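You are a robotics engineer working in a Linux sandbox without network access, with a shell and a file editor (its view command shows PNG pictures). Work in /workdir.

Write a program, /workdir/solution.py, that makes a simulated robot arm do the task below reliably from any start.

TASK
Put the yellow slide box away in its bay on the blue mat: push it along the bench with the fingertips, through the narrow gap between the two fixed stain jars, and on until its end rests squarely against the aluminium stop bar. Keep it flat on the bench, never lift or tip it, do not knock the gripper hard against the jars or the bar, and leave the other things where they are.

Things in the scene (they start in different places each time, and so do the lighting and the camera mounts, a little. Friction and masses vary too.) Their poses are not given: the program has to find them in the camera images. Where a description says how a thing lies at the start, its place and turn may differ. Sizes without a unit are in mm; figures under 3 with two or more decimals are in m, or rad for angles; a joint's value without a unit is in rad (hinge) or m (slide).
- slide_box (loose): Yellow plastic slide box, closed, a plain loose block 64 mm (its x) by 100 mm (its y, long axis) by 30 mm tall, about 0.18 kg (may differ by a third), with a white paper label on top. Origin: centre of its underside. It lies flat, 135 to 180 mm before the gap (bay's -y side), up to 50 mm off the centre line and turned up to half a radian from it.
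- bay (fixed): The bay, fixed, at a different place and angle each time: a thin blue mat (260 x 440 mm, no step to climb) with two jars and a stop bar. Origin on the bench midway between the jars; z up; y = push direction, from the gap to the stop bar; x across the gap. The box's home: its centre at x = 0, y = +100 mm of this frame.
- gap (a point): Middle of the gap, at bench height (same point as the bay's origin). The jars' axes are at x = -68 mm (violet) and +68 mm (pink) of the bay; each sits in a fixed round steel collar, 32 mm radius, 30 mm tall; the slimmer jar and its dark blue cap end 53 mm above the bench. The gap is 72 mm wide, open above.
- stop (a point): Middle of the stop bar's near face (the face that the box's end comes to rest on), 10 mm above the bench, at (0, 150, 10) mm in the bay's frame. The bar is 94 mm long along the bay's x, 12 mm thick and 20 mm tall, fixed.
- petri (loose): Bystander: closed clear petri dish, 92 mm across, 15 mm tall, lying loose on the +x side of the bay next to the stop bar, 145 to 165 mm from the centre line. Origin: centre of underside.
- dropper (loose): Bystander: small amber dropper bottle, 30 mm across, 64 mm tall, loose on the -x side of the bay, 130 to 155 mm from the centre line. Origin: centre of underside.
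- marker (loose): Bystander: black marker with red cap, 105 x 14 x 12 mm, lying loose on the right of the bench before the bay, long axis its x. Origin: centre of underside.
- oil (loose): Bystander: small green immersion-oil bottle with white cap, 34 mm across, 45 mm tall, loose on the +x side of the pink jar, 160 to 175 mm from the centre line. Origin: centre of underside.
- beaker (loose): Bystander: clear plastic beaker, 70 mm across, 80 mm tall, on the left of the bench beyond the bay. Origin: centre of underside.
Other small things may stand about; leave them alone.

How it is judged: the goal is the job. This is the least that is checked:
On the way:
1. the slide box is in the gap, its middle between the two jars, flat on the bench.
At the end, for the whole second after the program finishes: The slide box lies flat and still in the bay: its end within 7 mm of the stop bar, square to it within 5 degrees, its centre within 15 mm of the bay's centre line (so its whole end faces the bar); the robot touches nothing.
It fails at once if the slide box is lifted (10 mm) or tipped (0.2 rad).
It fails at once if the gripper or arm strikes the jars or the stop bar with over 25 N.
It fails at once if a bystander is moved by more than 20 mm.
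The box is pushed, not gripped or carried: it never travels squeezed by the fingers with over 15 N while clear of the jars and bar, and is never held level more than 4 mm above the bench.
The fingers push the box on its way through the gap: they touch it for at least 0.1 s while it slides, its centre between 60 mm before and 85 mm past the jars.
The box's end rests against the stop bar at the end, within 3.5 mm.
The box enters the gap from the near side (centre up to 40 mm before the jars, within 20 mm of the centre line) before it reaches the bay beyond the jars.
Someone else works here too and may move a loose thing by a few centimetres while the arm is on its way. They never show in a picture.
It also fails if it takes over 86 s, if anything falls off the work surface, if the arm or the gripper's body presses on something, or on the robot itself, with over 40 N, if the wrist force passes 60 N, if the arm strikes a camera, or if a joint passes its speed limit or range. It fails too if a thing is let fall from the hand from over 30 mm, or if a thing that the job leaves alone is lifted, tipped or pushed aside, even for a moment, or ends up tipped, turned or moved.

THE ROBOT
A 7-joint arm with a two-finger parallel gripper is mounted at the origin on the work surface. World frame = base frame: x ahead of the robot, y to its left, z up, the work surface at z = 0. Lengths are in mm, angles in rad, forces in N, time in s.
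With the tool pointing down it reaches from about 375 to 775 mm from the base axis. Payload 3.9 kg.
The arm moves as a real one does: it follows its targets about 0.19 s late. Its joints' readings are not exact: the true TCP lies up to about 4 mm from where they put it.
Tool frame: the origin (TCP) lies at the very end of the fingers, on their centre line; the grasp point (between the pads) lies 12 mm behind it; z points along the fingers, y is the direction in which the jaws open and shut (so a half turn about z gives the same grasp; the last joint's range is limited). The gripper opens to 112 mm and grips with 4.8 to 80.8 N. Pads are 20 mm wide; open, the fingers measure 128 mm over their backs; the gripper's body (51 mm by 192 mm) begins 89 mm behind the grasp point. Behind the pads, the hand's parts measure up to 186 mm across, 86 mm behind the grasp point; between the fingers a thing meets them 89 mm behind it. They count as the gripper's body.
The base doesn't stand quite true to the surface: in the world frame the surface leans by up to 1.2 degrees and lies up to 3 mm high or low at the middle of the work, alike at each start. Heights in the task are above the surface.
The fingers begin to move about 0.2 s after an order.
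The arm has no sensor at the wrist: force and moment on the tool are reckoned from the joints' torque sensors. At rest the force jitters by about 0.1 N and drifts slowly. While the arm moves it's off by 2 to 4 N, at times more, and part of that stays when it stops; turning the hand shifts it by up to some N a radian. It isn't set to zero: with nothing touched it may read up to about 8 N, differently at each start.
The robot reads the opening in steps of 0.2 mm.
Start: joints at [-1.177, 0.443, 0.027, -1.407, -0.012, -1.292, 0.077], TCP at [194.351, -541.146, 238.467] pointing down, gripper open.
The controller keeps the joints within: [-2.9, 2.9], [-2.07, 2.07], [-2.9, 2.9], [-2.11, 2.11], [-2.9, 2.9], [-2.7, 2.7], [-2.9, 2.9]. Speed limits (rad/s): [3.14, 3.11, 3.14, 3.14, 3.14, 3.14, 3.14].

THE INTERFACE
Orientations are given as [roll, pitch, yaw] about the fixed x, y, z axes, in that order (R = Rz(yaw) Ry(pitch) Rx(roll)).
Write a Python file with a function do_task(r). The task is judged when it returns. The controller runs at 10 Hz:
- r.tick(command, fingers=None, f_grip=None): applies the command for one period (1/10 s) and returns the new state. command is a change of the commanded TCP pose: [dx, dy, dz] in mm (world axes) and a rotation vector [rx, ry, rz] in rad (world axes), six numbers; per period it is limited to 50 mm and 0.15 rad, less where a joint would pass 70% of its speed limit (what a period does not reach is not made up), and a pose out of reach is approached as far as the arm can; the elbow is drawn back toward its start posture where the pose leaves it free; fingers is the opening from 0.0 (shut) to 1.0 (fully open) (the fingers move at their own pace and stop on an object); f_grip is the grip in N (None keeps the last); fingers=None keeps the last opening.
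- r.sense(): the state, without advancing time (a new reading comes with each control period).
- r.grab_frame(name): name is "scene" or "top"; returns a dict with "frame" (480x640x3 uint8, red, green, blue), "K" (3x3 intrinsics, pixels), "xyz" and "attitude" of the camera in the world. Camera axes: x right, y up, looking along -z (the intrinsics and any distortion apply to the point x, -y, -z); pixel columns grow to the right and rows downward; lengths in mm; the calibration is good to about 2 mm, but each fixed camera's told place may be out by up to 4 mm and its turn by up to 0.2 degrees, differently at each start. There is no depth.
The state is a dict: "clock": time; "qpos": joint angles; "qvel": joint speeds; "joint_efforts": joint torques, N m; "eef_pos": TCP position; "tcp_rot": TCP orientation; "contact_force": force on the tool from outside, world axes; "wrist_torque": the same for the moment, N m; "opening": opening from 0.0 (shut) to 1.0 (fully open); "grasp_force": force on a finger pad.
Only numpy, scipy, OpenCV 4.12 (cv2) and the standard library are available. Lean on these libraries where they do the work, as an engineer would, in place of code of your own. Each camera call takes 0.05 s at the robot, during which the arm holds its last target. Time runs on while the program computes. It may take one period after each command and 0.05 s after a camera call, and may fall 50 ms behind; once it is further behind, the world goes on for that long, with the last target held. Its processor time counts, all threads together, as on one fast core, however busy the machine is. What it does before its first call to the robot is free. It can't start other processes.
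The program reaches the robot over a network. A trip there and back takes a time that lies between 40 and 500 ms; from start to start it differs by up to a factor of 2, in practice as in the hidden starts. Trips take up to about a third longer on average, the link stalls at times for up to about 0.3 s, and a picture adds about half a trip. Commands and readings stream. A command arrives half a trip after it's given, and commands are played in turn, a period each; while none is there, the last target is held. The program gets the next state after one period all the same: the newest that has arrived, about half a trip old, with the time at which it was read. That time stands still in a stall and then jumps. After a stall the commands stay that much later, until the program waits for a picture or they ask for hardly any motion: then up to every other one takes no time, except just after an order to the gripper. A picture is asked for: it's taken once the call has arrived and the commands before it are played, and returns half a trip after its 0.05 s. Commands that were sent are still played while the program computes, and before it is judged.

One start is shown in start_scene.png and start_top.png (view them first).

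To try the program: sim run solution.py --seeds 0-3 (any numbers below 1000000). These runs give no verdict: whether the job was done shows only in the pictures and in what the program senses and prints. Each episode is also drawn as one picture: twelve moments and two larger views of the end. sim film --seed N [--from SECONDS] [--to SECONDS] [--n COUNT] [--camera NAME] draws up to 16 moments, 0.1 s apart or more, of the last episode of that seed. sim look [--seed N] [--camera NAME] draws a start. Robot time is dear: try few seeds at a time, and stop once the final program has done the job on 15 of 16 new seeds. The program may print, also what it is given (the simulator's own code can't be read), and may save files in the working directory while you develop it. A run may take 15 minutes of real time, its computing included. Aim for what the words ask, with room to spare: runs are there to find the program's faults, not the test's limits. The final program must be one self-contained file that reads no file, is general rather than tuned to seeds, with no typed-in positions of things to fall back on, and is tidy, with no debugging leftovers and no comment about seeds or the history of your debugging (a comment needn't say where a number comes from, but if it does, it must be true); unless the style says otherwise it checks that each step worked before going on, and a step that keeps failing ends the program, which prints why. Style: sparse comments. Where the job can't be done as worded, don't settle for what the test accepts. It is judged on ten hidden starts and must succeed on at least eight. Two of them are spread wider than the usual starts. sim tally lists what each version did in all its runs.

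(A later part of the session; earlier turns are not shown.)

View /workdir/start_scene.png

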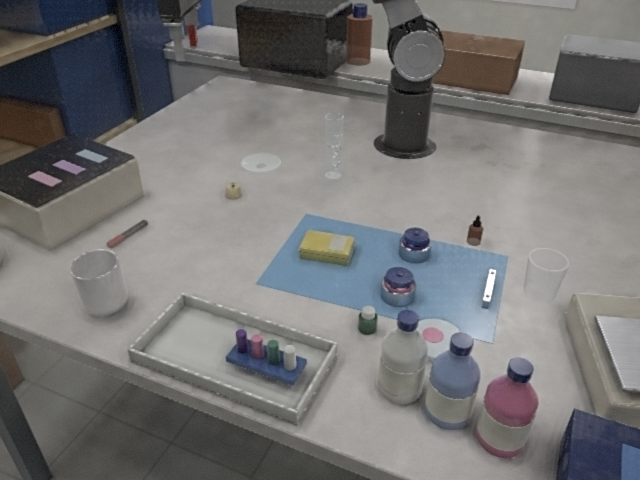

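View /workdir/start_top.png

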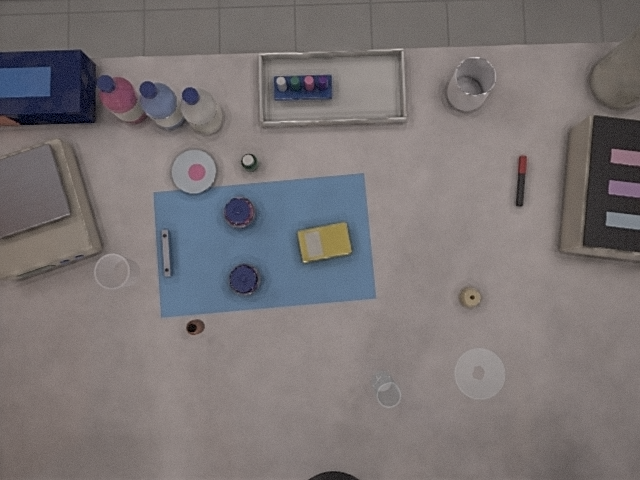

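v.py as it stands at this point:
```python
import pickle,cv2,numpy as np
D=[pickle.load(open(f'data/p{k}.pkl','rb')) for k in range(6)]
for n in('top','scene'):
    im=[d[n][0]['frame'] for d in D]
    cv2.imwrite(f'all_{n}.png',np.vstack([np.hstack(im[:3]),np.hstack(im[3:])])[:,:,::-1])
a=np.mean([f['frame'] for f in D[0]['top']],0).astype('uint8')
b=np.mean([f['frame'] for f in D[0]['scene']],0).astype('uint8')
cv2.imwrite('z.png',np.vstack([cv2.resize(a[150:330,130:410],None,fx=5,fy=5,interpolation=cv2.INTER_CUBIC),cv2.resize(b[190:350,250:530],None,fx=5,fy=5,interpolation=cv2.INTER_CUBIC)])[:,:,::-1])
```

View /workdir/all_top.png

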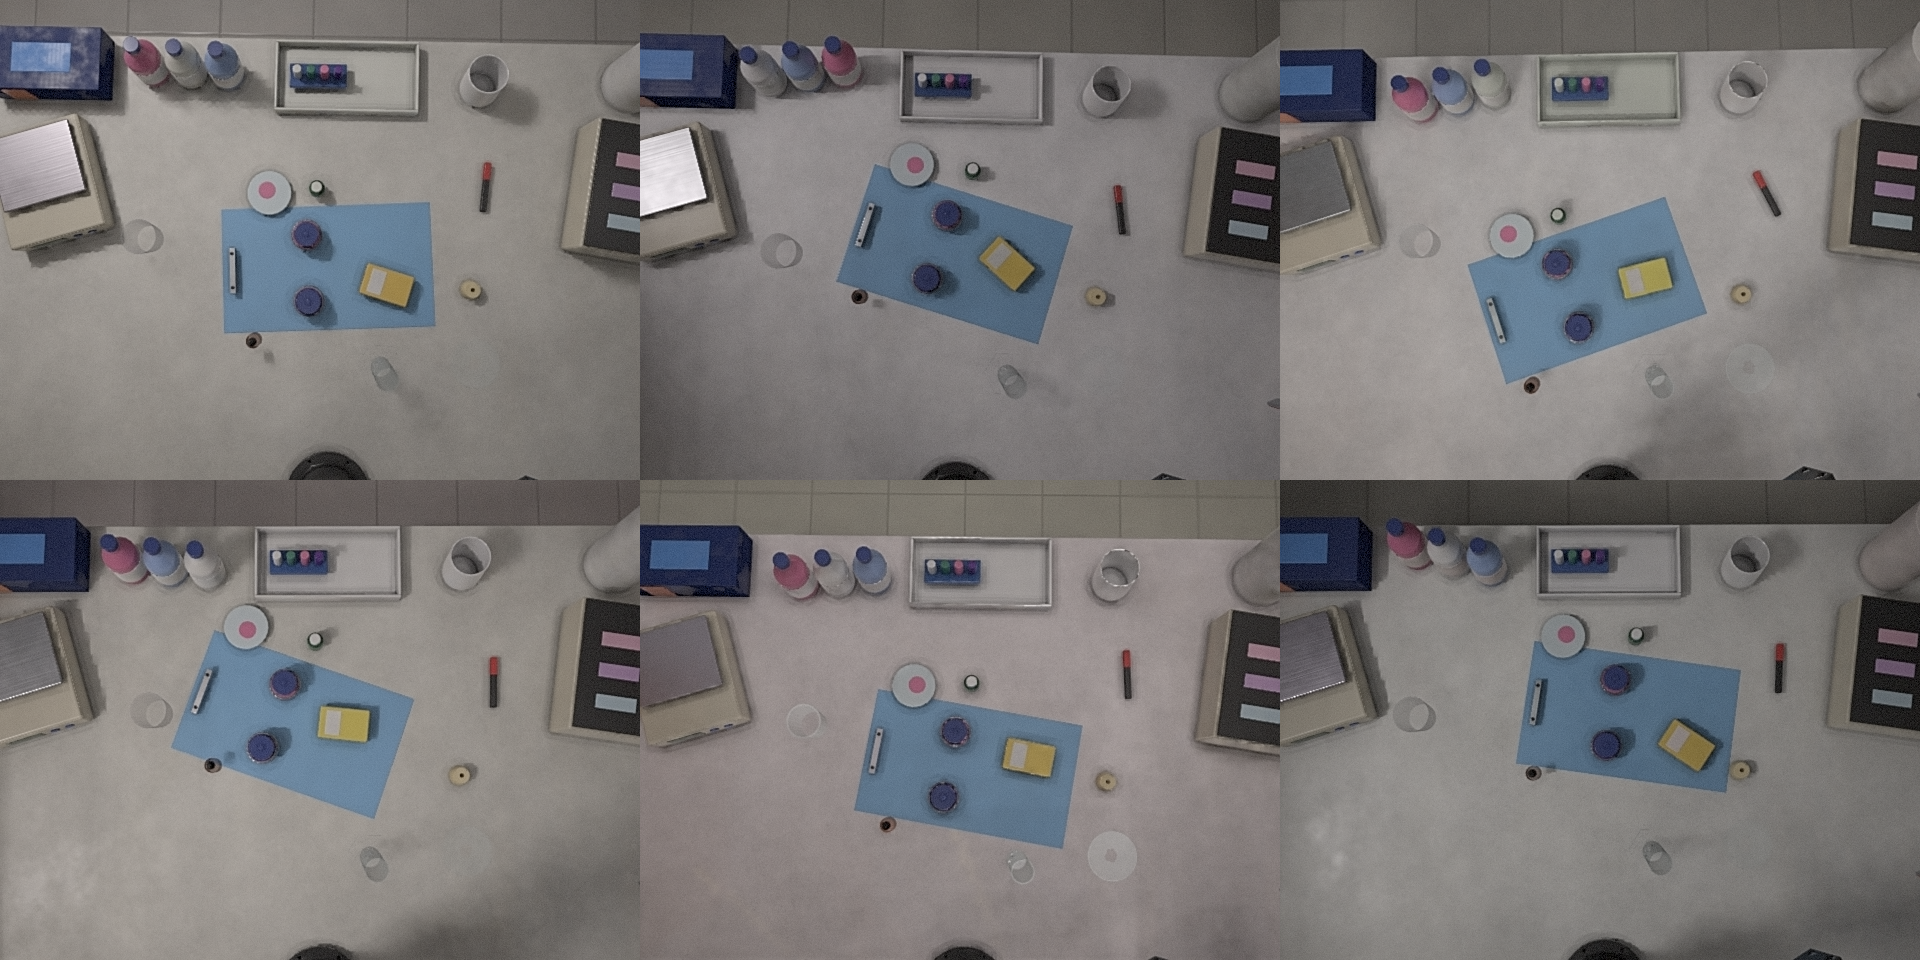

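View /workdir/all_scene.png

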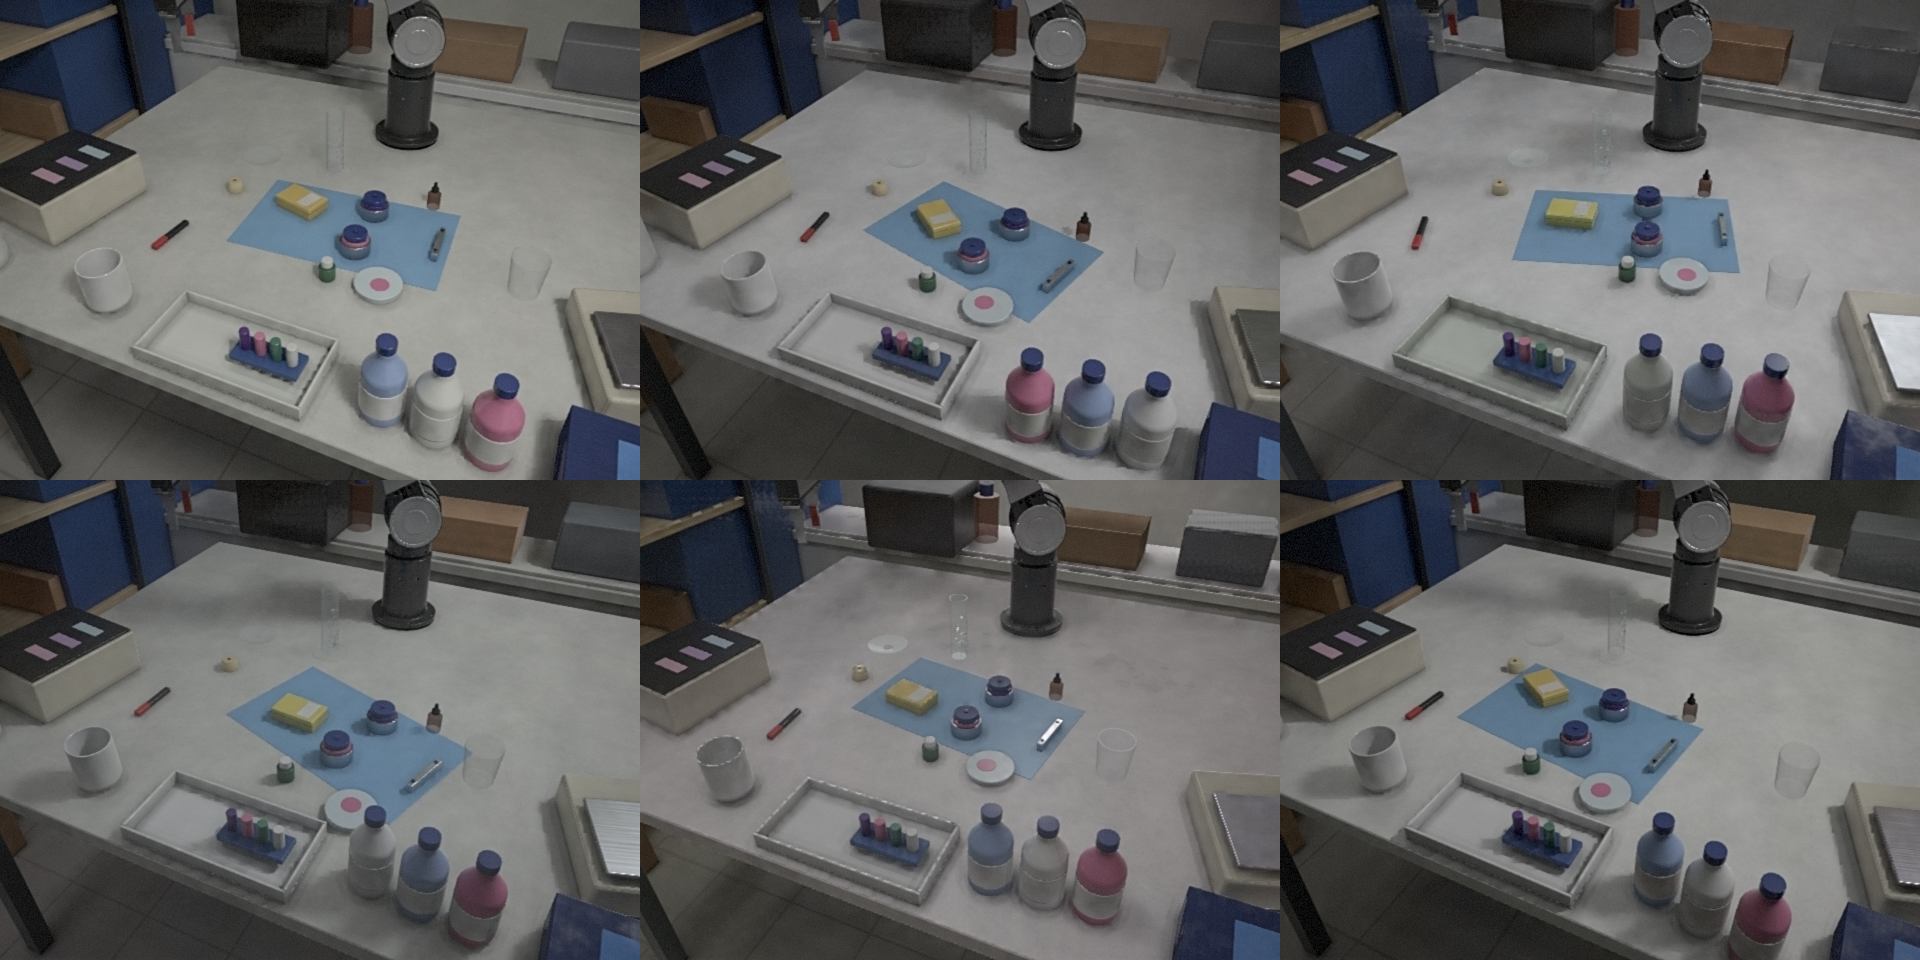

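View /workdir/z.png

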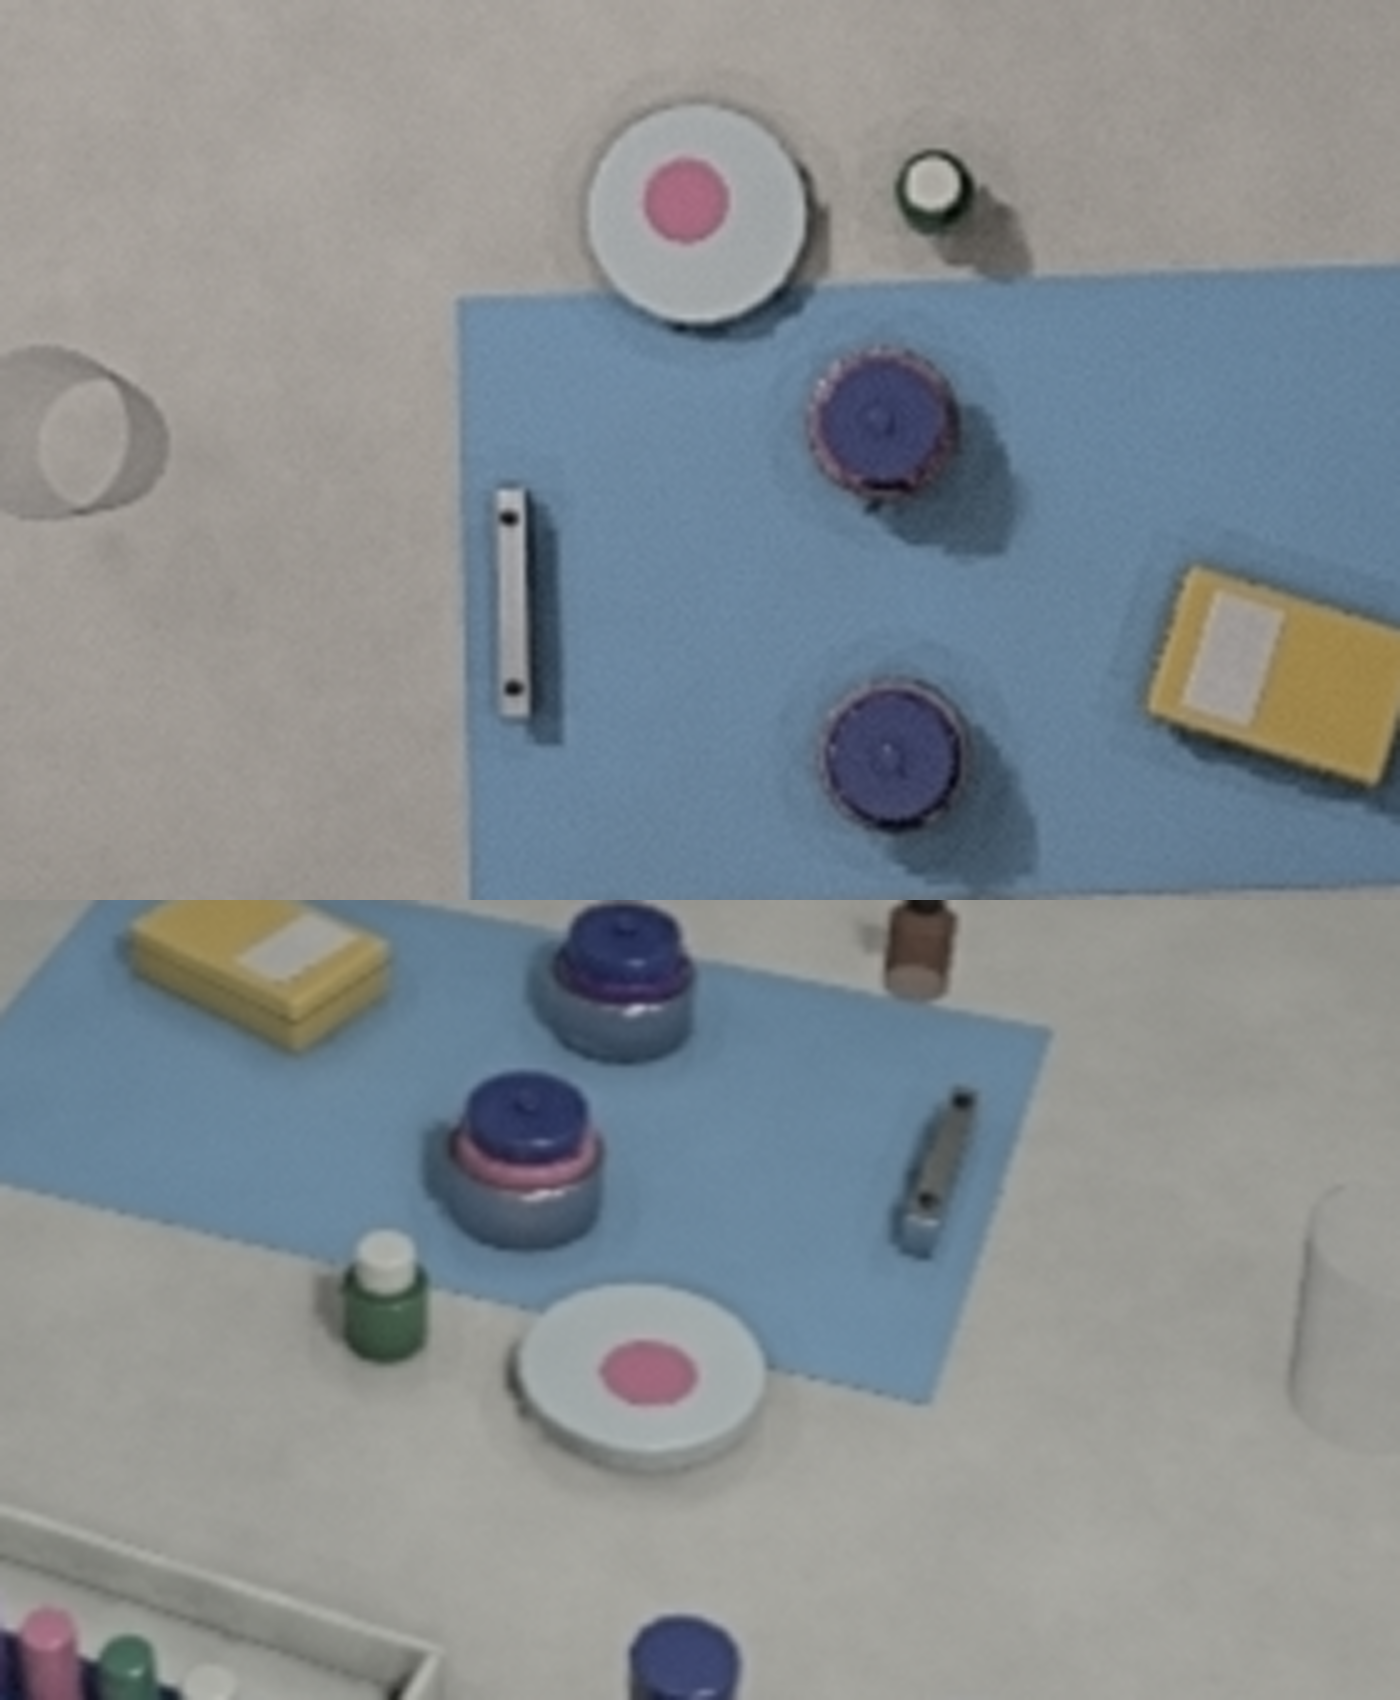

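```bash
cd /workdir; cat > vis.py <<'E'
import cv2
import numpy as np
from scipy.ndimage import map_coordinates
from scipy.optimize import least_squares
from scipy.spatial.transform import Rotation as Rot

BOX_HALF = np.array([32.0, 50.0])
BOX_HEIGHT = 30.0
MAT_HALF = np.array([130.0, 220.0])
JAR_X, JAR_RADIUS, JAR_HEIGHT = 68.0, 32.0, 53.0
STOP_Y = 150.0
CAMERAS = ("top", "scene")


class Failure(Exception):
    pass


def rot2(a):
    return np.array([[np.cos(a), -np.sin(a)], [np.sin(a), np.cos(a)]])


def wrap(a, period=np.pi):
    return (a + period / 2) % period - period / 2


def at_height(xy, z):
    return np.column_stack([xy, np.full(len(xy), z)])


def rectangle(half):
    return np.array([[-1, -1], [1, -1], [1, 1], [-1, 1]]) * half


def circle(centre, radius, n=24):
    a = np.linspace(0, 2 * np.pi, n, endpoint=False)
    return centre + radius * np.column_stack([np.cos(a), np.sin(a)])


class Camera:
    def __init__(self, K, R, t):
        self.K, self.R, self.t = K, R, t

    @classmethod
    def of(cls, shot):
        R = Rot.from_euler("xyz", shot["attitude"]).as_matrix() @ np.diag([1.0, -1.0, -1.0])
        return cls(np.array(shot["K"]), R, np.array(shot["xyz"], float))

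    def nudged(self, d):
        return Camera(self.K, Rot.from_rotvec(d[3:]).as_matrix() @ self.R, self.t + d[:3])

    def seen_from(self, R, t):
        return Camera(self.K, R.T @ self.R, R.T @ (self.t - t))

    def project(self, points):
        p = (points - self.t) @ self.R @ self.K.T
        return p[:, :2] / p[:, 2:]

    def on_plane(self, pixels, z):
        rays = at_height(pixels, 1.0) @ np.linalg.inv(self.K).T @ self.R.T
        return (self.t + rays * (z - self.t[2]) / rays[:, 2:])[:, :2]


class Picture:
    """A frame balanced on the grey bench, with its colour classes."""

    def __init__(self, shot):
        rgb = shot["frame"].astype(np.float32)
        rgb *= (128.0 / np.median(rgb[120:360:4, 120:520:4].reshape(-1, 3), axis=0)).astype(np.float32)
        self.rgb = rgb
        self.warmth = rgb[..., 0] - rgb[..., 2]
        r, g, b = cv2.split(cv2.GaussianBlur(rgb, (0, 0), 0.8))
        total = r + g + b + 20
        self.yellow = ((np.minimum(r, g) - b) / total > 0.085) & (r > 0.95 * g) & (r < 1.45 * g)
        self.mat = ((b - r) / total > 0.06) & ((g - r) > 0.38 * (b - r))
        self.cap = ((b - g) / total > 0.06) & ((g - r) < 0.33 * (b - r))


def blobs(mask):
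    """Outer contours, largest first."""
    found, _ = cv2.findContours(mask.astype(np.uint8), cv2.RETR_EXTERNAL, cv2.CHAIN_APPROX_NONE)
    return [c[:, 0].astype(float) for c in sorted(found, key=cv2.contourArea, reverse=True)]


def sample(image, pixels, order=1):
    return map_coordinates(image, [pixels[..., 1], pixels[..., 0]], order=order, mode="nearest")


def edge_points(channel, a, b, reach, contrast):
    """Sub-pixel points near the line a-b where the channel falls from its left to its right."""
    length = np.linalg.norm(b - a)
    along = (b - a) / length
    normal = np.array([along[1], -along[0]])
    base = a + np.arange(2.0, length - 2.0)[:, None] * along
    steps = np.arange(-reach - 2.5, reach + 2.6, 0.5)
    profile = sample(channel, base[:, None] + steps[:, None] * normal)
    peak = np.argmax(profile[:, 3:-7] - profile[:, 7:-3], axis=1) + 5
    window = np.take_along_axis(profile, peak[:, None] + np.arange(-5, 6), axis=1)
    inner, outer = window[:, :2].mean(1), window[:, -2:].mean(1)
    share = (window[:, 1:-1] - outer[:, None]) / np.maximum(inner - outer, 1e-3)[:, None]
    shift = steps[peak] + 0.5 * (share.sum(1) - 4.5)
    return (base + shift[:, None] * normal)[inner - outer > contrast], normal


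def line_distance(points, a, b):
    d = b - a
    return ((points[:, 0] - a[:, 0]) * d[:, 1] - (points[:, 1] - a[:, 1]) * d[:, 0]) / np.hypot(*d.T)


def outline_points(corners, channel, reach, contrast, accept):
    """Edge points round the hull of projected corners, each with the two corners of its edge."""
    hull = cv2.convexHull(corners.astype(np.float32), returnPoints=False)[:, 0]
    rows = [np.empty((0, 4))]
    for i, j in zip(hull, np.roll(hull, -1)):
        if np.linalg.norm(corners[i] - corners[j]) > 6:
            points, normal = edge_points(channel, corners[i], corners[j], reach, contrast)
            points = points[accept(points - 2.5 * normal, points + 3 * normal)]
            rows.append(np.column_stack([points, np.tile([i, j], (len(points), 1))]))
    rows = np.vstack(rows)
    return rows[:, :2], rows[:, 2].astype(int), rows[:, 3].astype(int)


def outline_error(corners, outline):
    points, i, j = outline
    return line_distance(points, corners[i], corners[j])
E
cat > t1.py <<'E'
from vis import *
import pickle
np.set_printoptions(precision=2,suppress=True,linewidth=200)
ims=[]
for k in range(6):
  d=pickle.load(open(f'data/p{k}.pkl','rb'))
  for rep in range(2):
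    cams=[Camera.of(d[n][rep]) for n in CAMERAS]; pics=[Picture(d[n][rep]) for n in CAMERAS]
    m=cams[0].on_plane(blobs(pics[0].mat)[0],0)
    c,(w,h),a=cv2.minAreaRect(m.astype('f4')); a=np.radians(a)+(np.pi/2 if w>h else 0); a=wrap(a)
    M=at_height(rectangle(MAT_HALF),0)
    x=np.r_[c,0,0,0,a,np.zeros(14)]
    sig=np.tile([2.3]*3+[.002]*3,2)
    def mk(x):
        R=Rot.from_euler('xyz',x[3:6]).as_matrix()
        return [cams[i].nudged(x[6+6*i:12+6*i]).seen_from(R,x[:3]) for i in range(2)]
    for reach in(7,2):
        ol=[outline_points(c.project(M),-p.warmth,reach,20,lambda i,o:sample(p.mat,i,0)&~sample(p.mat,o,0)) for c,p in zip(mk(x),pics)]
        def res(x): return np.concatenate([outline_error(c.project(M),o)-b for c,o,b in zip(mk(x),ol,x[18:])]+[x[6:18]/sig*1.0,x[18:]*5])
        s=least_squares(res,x,loss='soft_l1',f_scale=.5,x_scale='jac');x=s.x
    print(k,x[:3],np.degrees(x[3:6]),x[6:9],np.degrees(x[9:12]),x[12:15],np.degrees(x[15:18]),x[18:],[(len(o[0]),round(float(np.std(outline_error(c.project(M),o))),2)) for c,o in zip(mk(x),ol)])
    cs=mk(x)
    for ci in range(2):
      print('   ',[(cs[ci].on_plane(cv2.fitEllipse(b.astype('f4'))[0]*np.ones((1,2)),53 if ci==0 else 47)[0],len(b)) for b in blobs(pics[ci].cap) if len(b)>30 and np.abs(cs[ci].on_plane(b.mean(0)[None],53)).max()<150])
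  row=[]
  for p in pics:
    v=(p.rgb*.6).astype('uint8'); v[p.mat]=(0,160,255); v[p.yellow]=(255,255,0); v[p.cap]=(255,0,255); row.append(v)
  ims.append(np.hstack(row))
cv2.imwrite('z.png',np.hstack([np.vstack(ims[:3]),np.vstack(ims[3:])])[:,:,::-1])
E
python3 t1.py
```

View /workdir/z.png

```text
0 [460.22  10.66  -2.3 ] [-0.47 -0.96  3.34] [-0.23  0.23 -0.68] [0.03 0.01 0.03] [ 0.23 -0.23  0.68] [-0.04  0.02 -0.01] [-0.09 -0.04] [(624, 0.22), (444, 0.3)]
    [(array([-67.3 ,  38.91]), 78), (array([66.49, 37.92]), 73)]
    [(array([-48.93,  45.37]), 71), (array([76.98, 42.88]), 65)]
0 [460.22  10.66  -2.11] [-0.46 -0.94  3.33] [-0.26  0.3  -0.77] [0.03 0.01 0.03] [ 0.26 -0.3   0.77] [-0.04  0.02 -0.01] [-0.1  -0.06] [(624, 0.21), (445, 0.31)]
    [(array([-67.83,  39.05]), 79), (array([66.38, 38.  ]), 75)]
    [(array([-49.11,  45.14]), 69), (array([77.08, 43.  ]), 64)]
1 [509.81   9.79  -1.41] [  0.18  -0.97 -16.36] [-0.99  0.55 -0.95] [ 0.04  0.05 -0.01] [ 0.99 -0.55  0.95] [-0.05  0.01  0.07] [-0.15 -0.31] [(615, 0.21), (478, 0.2)]
    [(array([-68.05,  39.29]), 79), (array([67.69, 38.46]), 79)]
    [(array([-53.45,  50.58]), 73), (array([74.71, 46.22]), 65)]
1 [509.46   9.65  -1.7 ] [  0.17  -1.   -16.38] [-1.1   0.28 -0.99] [ 0.05  0.06 -0.02] [ 1.1  -0.28  0.99] [-0.07  0.    0.07] [-0.12 -0.27] [(615, 0.22), (477, 0.21)]
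    [(array([-68.05,  39.15]), 79), (array([67.73, 38.4 ]), 77)]
    [(array([-53.38,  50.76]), 73), (array([74.64, 46.27]), 65)]
2 [435.82  36.32  -5.68] [-0.47 -0.86 18.01] [ 0.37 -1.63 -0.97] [-0.13 -0.02 -0.05] [-0.37  1.63  0.97] [ 0.02  0.07 -0.01] [-0.19 -0.03] [(627, 0.24), (462, 0.19)]
    [(array([-66.63,  38.55]), 81), (array([68.36, 39.28]), 78)]
    [(array([78.05, 37.71]), 79), (array([-49.67,  40.07]), 67)]
2 [435.87  36.11  -6.27] [-0.48 -0.88 18.02] [ 0.39 -1.54 -0.8 ] [-0.15 -0.02 -0.05] [-0.39  1.54  0.8 ] [ 0.03  0.06 -0.01] [-0.14 -0.02] [(626, 0.23), (463, 0.22)]
    [(array([-66.77,  38.66]), 80), (array([68.52, 39.22]), 77)]
    [(array([77.2 , 38.07]), 72), (array([-49.69,  40.08]), 68)]
3 [527.16  53.79   0.8 ] [  0.02  -0.86 -19.48] [-3.04 -0.51  0.49] [-0.01  0.07  0.01] [ 3.04  0.51 -0.49] [ 0.01 -0.07 -0.02] [-0.27 -0.05] [(635, 0.31), (490, 0.21)]
    [(array([-67.66,  37.62]), 80), (array([67.27, 38.44]), 78)]
    [(array([-55.54,  49.78]), 71), (array([73.57, 45.55]), 67)]
3 [527.19  53.78   0.67] [  0.01  -0.86 -19.49] [-2.78 -0.51  0.51] [-0.01  0.09  0.01] [ 2.78  0.51 -0.51] [ 0.01 -0.08 -0.01] [-0.26 -0.06] [(635, 0.32), (490, 0.22)]
    [(array([-67.74,  37.63]), 80), (array([67.28, 38.54]), 78)]
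    [(array([-55.6 ,  49.69]), 71), (array([73.45, 45.59]), 67)]
4 [441.42  -1.04  -2.36] [-0.14 -1.09 -9.2 ] [-0.09  0.25  0.98] [ 0.02 -0.    0.29] [ 0.09 -0.25 -0.98] [ 0.   -0.03 -0.07] [-0.34  0.03] [(617, 0.21), (384, 0.4)]
    [(array([-66.05,  38.81]), 79), (array([67.19, 39.84]), 79)]
    [(array([76.03, 44.96]), 57), (array([-39.9 ,  53.62]), 56)]
4 [441.34  -1.02  -2.59] [-0.15 -1.05 -9.25] [-0.15  0.19  1.08] [ 0.02 -0.    0.24] [ 0.15 -0.19 -1.08] [-0.   -0.03 -0.07] [-0.31  0.02] [(616, 0.21), (380, 0.41)]
    [(array([-66.02,  38.95]), 79), (array([67.31, 40.04]), 77)]
    [(array([77.19, 45.87]), 62), (array([-39.31,  54.19]), 56)]
5 [534.37 -59.29  -0.65] [-0.33 -0.9  -8.61] [-0.24 -0.14  0.49] [-0.02 -0.    0.12] [ 0.24  0.14 -0.49] [ 0.02 -0.01 -0.15] [-0.27 -0.05] [(615, 0.21), (454, 0.31)]
    [(array([63.88, 39.49]), 88), (array([-69.17,  40.2 ]), 82)]
    [(array([-51.3 ,  50.58]), 77), (array([74.39, 46.02]), 77)]
5 [534.26 -59.36  -0.99] [-0.33 -0.9  -8.62] [-0.3  -0.2   0.57] [-0.01  0.    0.1 ] [ 0.3   0.2  -0.57] [ 0.02 -0.02 -0.16] [-0.25 -0.04] [(615, 0.2), (458, 0.32)]
    [(array([-69.19,  40.21]), 82), (array([64.03, 39.28]), 91)]
    [(array([-51.67,  50.19]), 76), (array([74.45, 46.02]), 77)]
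```

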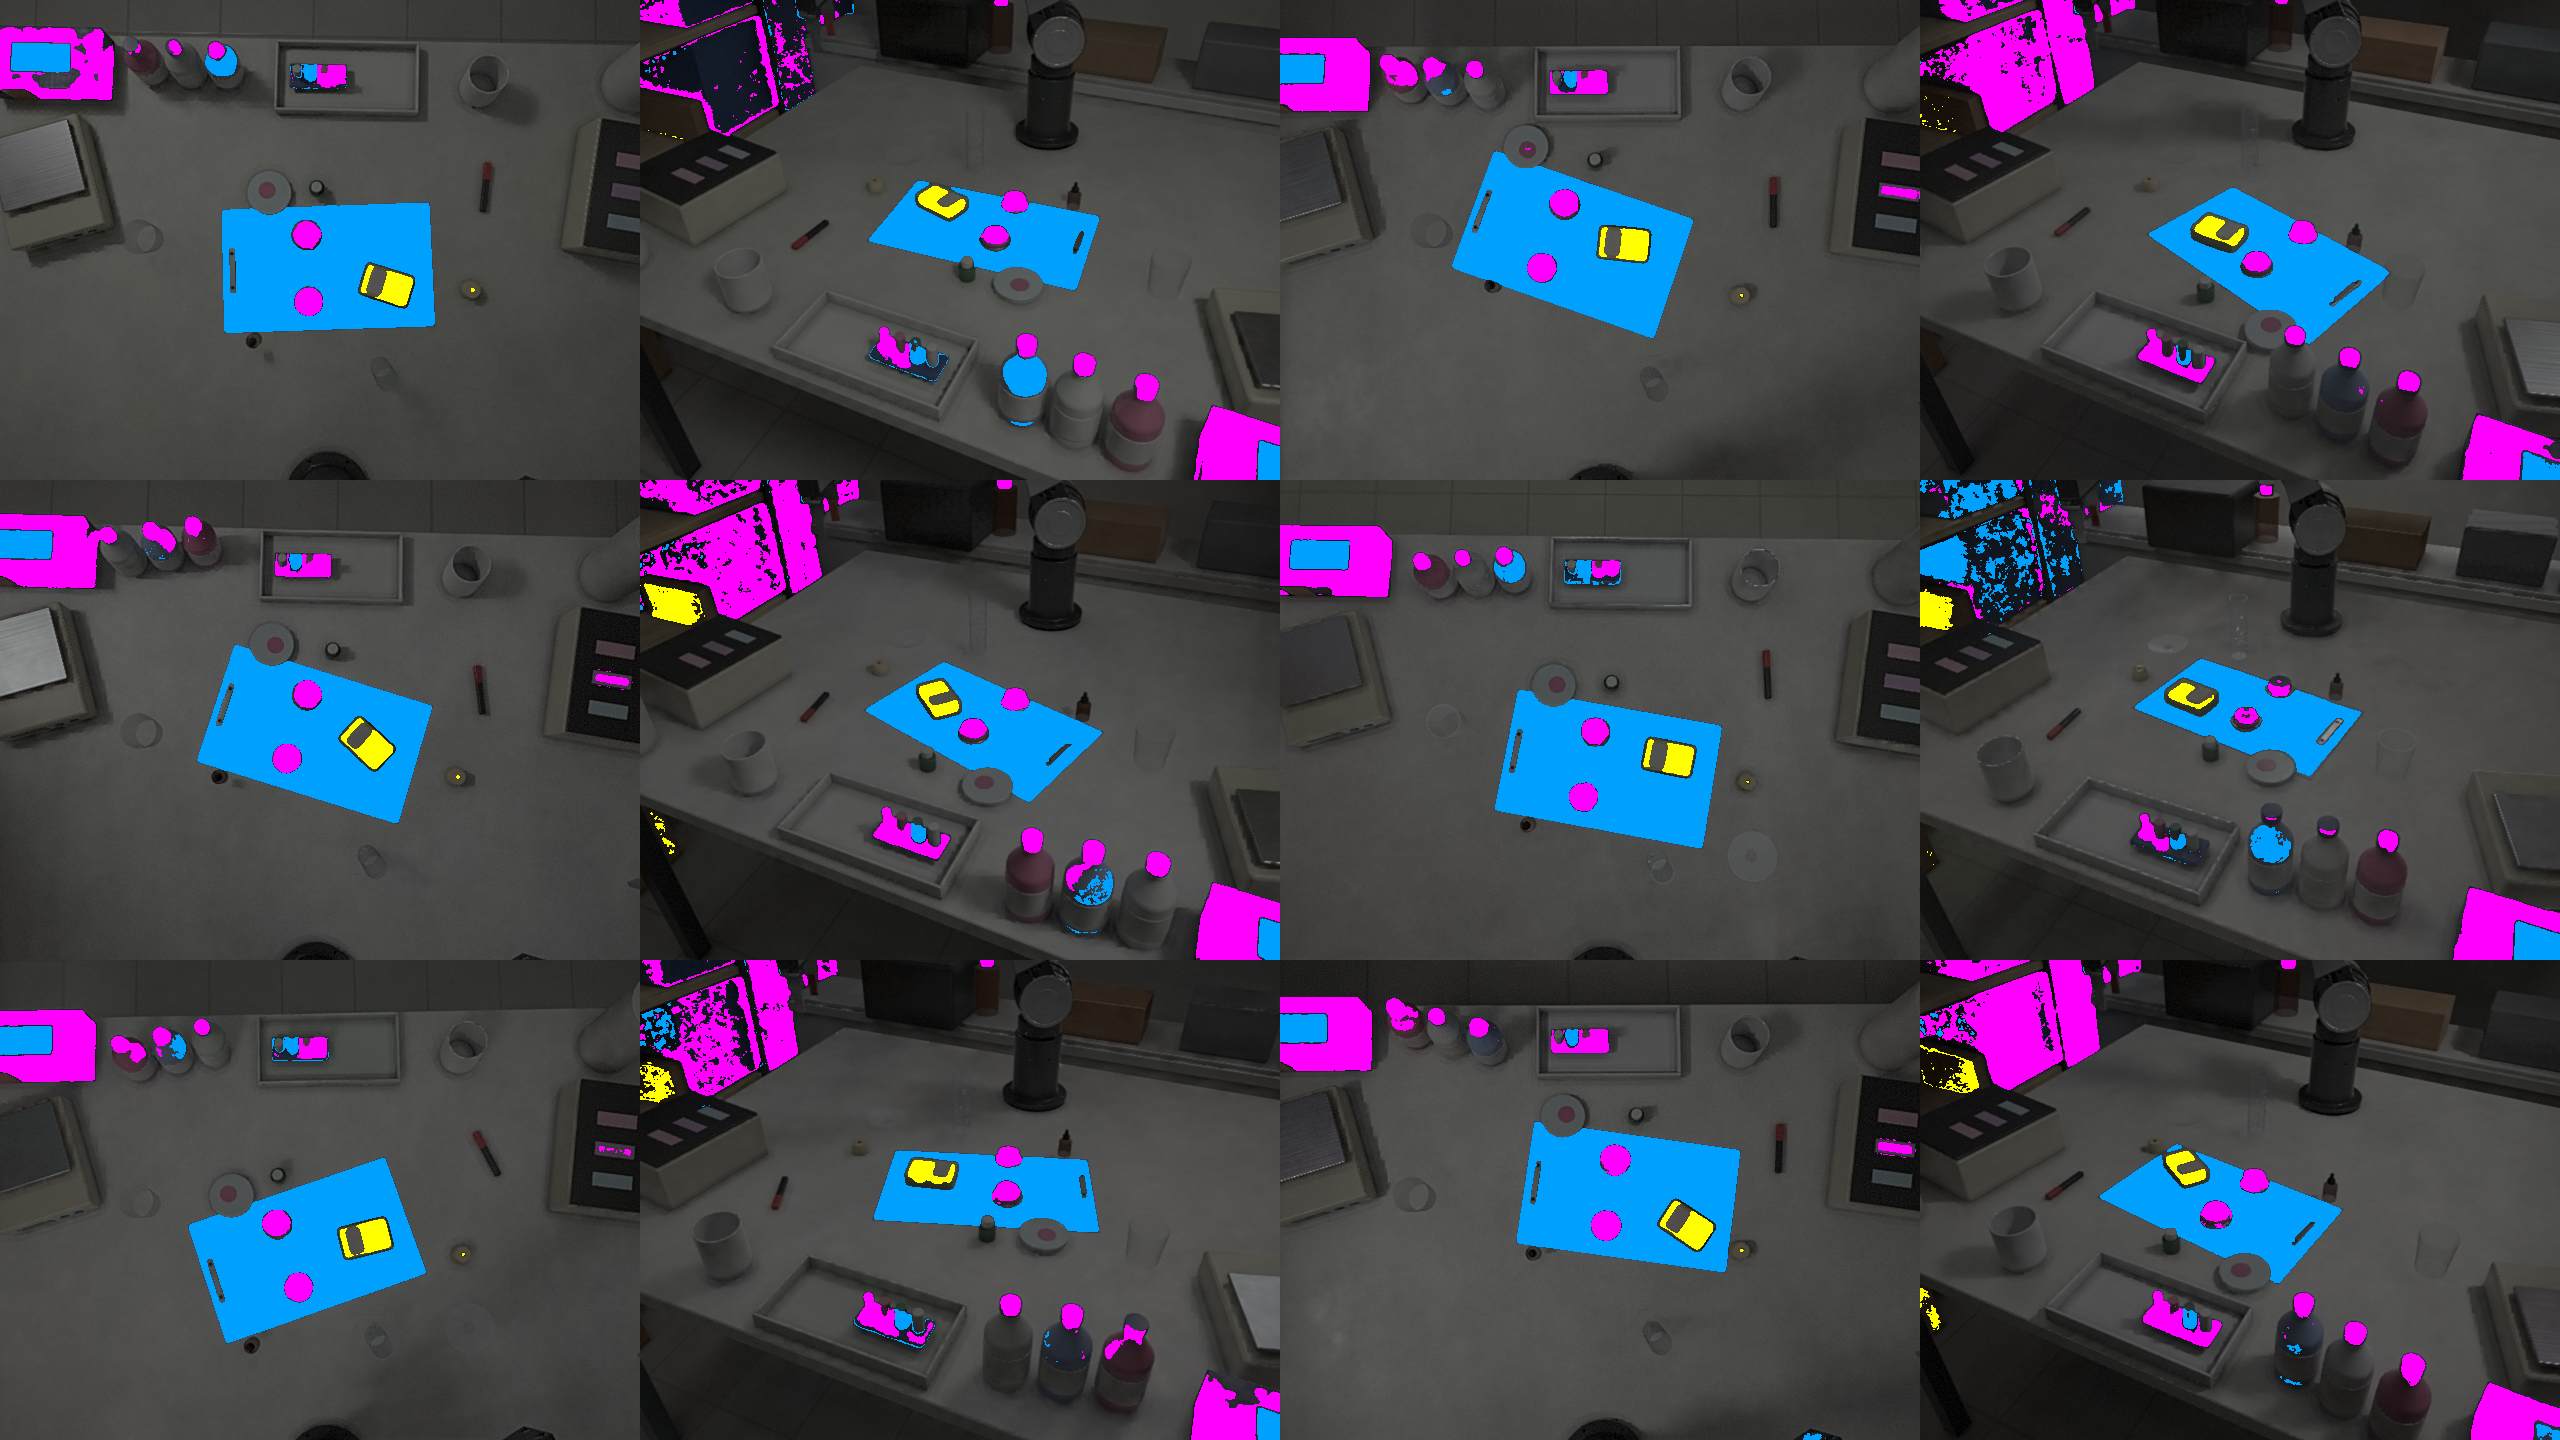

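```bash
cd /workdir; sed -i 's|/ total > 0.085) \& (r > 0.95|/ total > 0.05) \& (r > 0.95|' vis.py; cat >> vis.py <<'E'


def box_corners(pose):
    xy = pose[:2] + rectangle(BOX_HALF) @ rot2(pose[2]).T
    return np.vstack([at_height(xy, 0.0), at_height(xy, BOX_HEIGHT)])


class Bay:
    """The bay's frame in the world, and both cameras registered to it."""

    def __init__(self, shots):
        cameras = [Camera.of(s) for s in shots]
        pictures = [Picture(s) for s in shots]
        mats = blobs(pictures[0].mat)
        if not mats:
            raise Failure("no blue mat in view")
        centre, (w, h), angle = cv2.minAreaRect(cameras[0].on_plane(mats[0], 0).astype(np.float32))
        if np.abs(np.sort([w, h]) / MAT_HALF / 2 - 1).max() > 0.1:
            raise Failure("the blue patch has not the mat's size")
        x = np.r_[centre, 0, 0, 0, wrap(np.radians(angle) + (np.pi / 2 if w > h else 0)), np.zeros(14)]
        mat = at_height(rectangle(MAT_HALF), 0.0)
        spread = np.tile([2.3] * 3 + [0.002] * 3, 2)

        def views(x):
            R = Rot.from_euler("xyz", x[3:6]).as_matrix()
            return [c.nudged(d).seen_from(R, x[:3]) for c, d in zip(cameras, x[6:18].reshape(2, 6))]

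        def residual(x):
            fits = [outline_error(c.project(mat), o) - swell for c, o, swell in zip(views(x), outlines, x[18:])]
            return np.concatenate(fits + [x[6:18] / spread, 5 * x[18:]])

        for reach in (8, 2):
            outlines = [outline_points(c.project(mat), -p.warmth, reach, 20,
                                       lambda i, o: sample(p.mat, i, 0) & ~sample(p.mat, o, 0))
                        for c, p in zip(views(x), pictures)]
            x = least_squares(residual, x, loss="soft_l1", f_scale=0.5, x_scale="jac", ftol=1e-5).x
        self.x=x
        self.R = Rot.from_euler("xyz", x[3:6]).as_matrix()
        self.t = x[:3] + self.R @ [0,40,0]
        self.cameras = {n:c.seen_from(np.eye(3),np.array([0,40,0])) for n,c in zip(CAMERAS,views(x))}
E
cat > t2.py <<'E'
from vis import *
import pickle
np.set_printoptions(precision=2,suppress=True,linewidth=200)
def draw(v,cam,P,o,S,col):
    p=((cam.project(P)-o+.5)*S-.5); h=cv2.convexHull((p*16).astype('i4')); cv2.polylines(v,[h],True,col,1,cv2.LINE_AA,4)
ims=[]
for k in range(6):
  d=pickle.load(open(f'data/p{k}.pkl','rb'))
  bay=Bay([d[n][0] for n in CAMERAS])
  row=[]
  for n in CAMERAS:
    p=Picture(d[n][0]); cam=bay.cameras[n]
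    if n=='top':
      b=blobs(p.yellow)[0]
      c,(w,h),a=cv2.minAreaRect(cam.on_plane(b,30).astype('f4')); pose=np.r_[c,wrap(np.radians(a)+(np.pi/2 if w>h else 0))]
    for ch,nm in((p.warmth,'warm'),(p.rgb[...,0],'red')):
      x=np.r_[pose,0]
      for reach in(3,1.5,1.5):
        o=outline_points(cam.project(box_corners(x[:3])),ch,reach,25,lambda i,o:sample(p.yellow,i,0)&sample(p.mat,o,0))
        x=least_squares(lambda x:np.r_[outline_error(cam.project(box_corners(x[:3])),o)-x[3],x[3]],x,loss='soft_l1',f_scale=.3).x
      print(k,n,nm,x[:2],np.degrees(x[2:3]),x[3:],len(o[0]),np.std(outline_error(cam.project(box_corners(x[:3])),o)).round(2))
    S=5;o=(cam.project(np.array([[0,-40,0.]]))[0]-[110,55]).astype(int)
    v=cv2.resize(np.mean([f['frame'] for f in d[n]],0).astype('uint8')[o[1]:o[1]+110,o[0]:o[0]+220],None,fx=S,fy=S,interpolation=cv2.INTER_CUBIC)
    draw(v,cam,box_corners(x[:3]),o,S,(255,0,0))
    for sx in(-68,68):
        draw(v,cam,np.vstack([at_height(circle([sx,0],32),z) for z in(0,30)]),o,S,(0,255,0))
        draw(v,cam,at_height(circle([sx,0],24),53),o,S,(255,255,0))
    draw(v,cam,at_height(rectangle([47,6])+[0,156],20),o,S,(255,0,0))
    row.append(v)
  ims.append(np.hstack(row))
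cv2.imwrite('z.png',np.vstack([ims[i] for i in(0,4,5)])[:,:,::-1])
E
python3 t2.py
```

View /workdir/z.png

```text
0 top warm [ -40.76 -160.76] [-19.51] [-0.01] 147 0.35
0 top red [ -40.51 -160.68] [-19.45] [-0.43] 145 0.19
0 scene warm [ -40.34 -160.25] [-19.48] [-0.76] 93 0.19
0 scene red [ -43.03 -161.02] [-19.57] [-1.3] 48 0.24
1 top warm [  10.63 -147.22] [-25.53] [-0.09] 144 0.26
1 top red [  10.6  -147.07] [-25.15] [-0.49] 143 0.29
1 scene warm [   9.91 -146.63] [-25.3] [-0.81] 111 0.28
1 scene red [   8.2  -148.03] [-25.08] [-1.26] 77 0.35
2 top warm [ -18.72 -161.14] [-5.02] [0.08] 146 0.27
2 top red [ -18.7  -160.95] [-5.03] [-0.42] 146 0.16
2 scene warm [ -19.26 -161.49] [-5.13] [-0.76] 60 0.27
2 scene red [ -19.71 -160.9 ] [-5.24] [-0.8] 54 0.19
3 top warm [  31.78 -138.79] [13.13] [-0.05] 147 0.26
3 top red [  31.63 -138.65] [13.43] [-0.52] 147 0.22
3 scene warm [  31.33 -138.85] [13.17] [-0.86] 71 0.19
3 scene red [  29.65 -140.36] [12.84] [-1.35] 55 0.19
4 top warm [  42.96 -157.51] [-1.21] [-0.04] 146 0.32
4 top red [  43.11 -158.01] [-1.23] [-0.58] 146 0.24
4 scene warm [  43.38 -157.99] [-1.73] [-0.85] 98 0.2
4 scene red [  44.77 -156.07] [-1.83] [0.01] 37 0.21
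5 top warm [ -44.34 -163.25] [-26.19] [-0.37] 146 0.2
5 top red [ -44.38 -163.14] [-25.92] [-0.77] 146 0.16
5 scene warm [ -44.48 -162.49] [-25.94] [-0.85] 94 0.27
5 scene red [ -48.16 -164.56] [-24.89] [-1.53] 34 0.2
```

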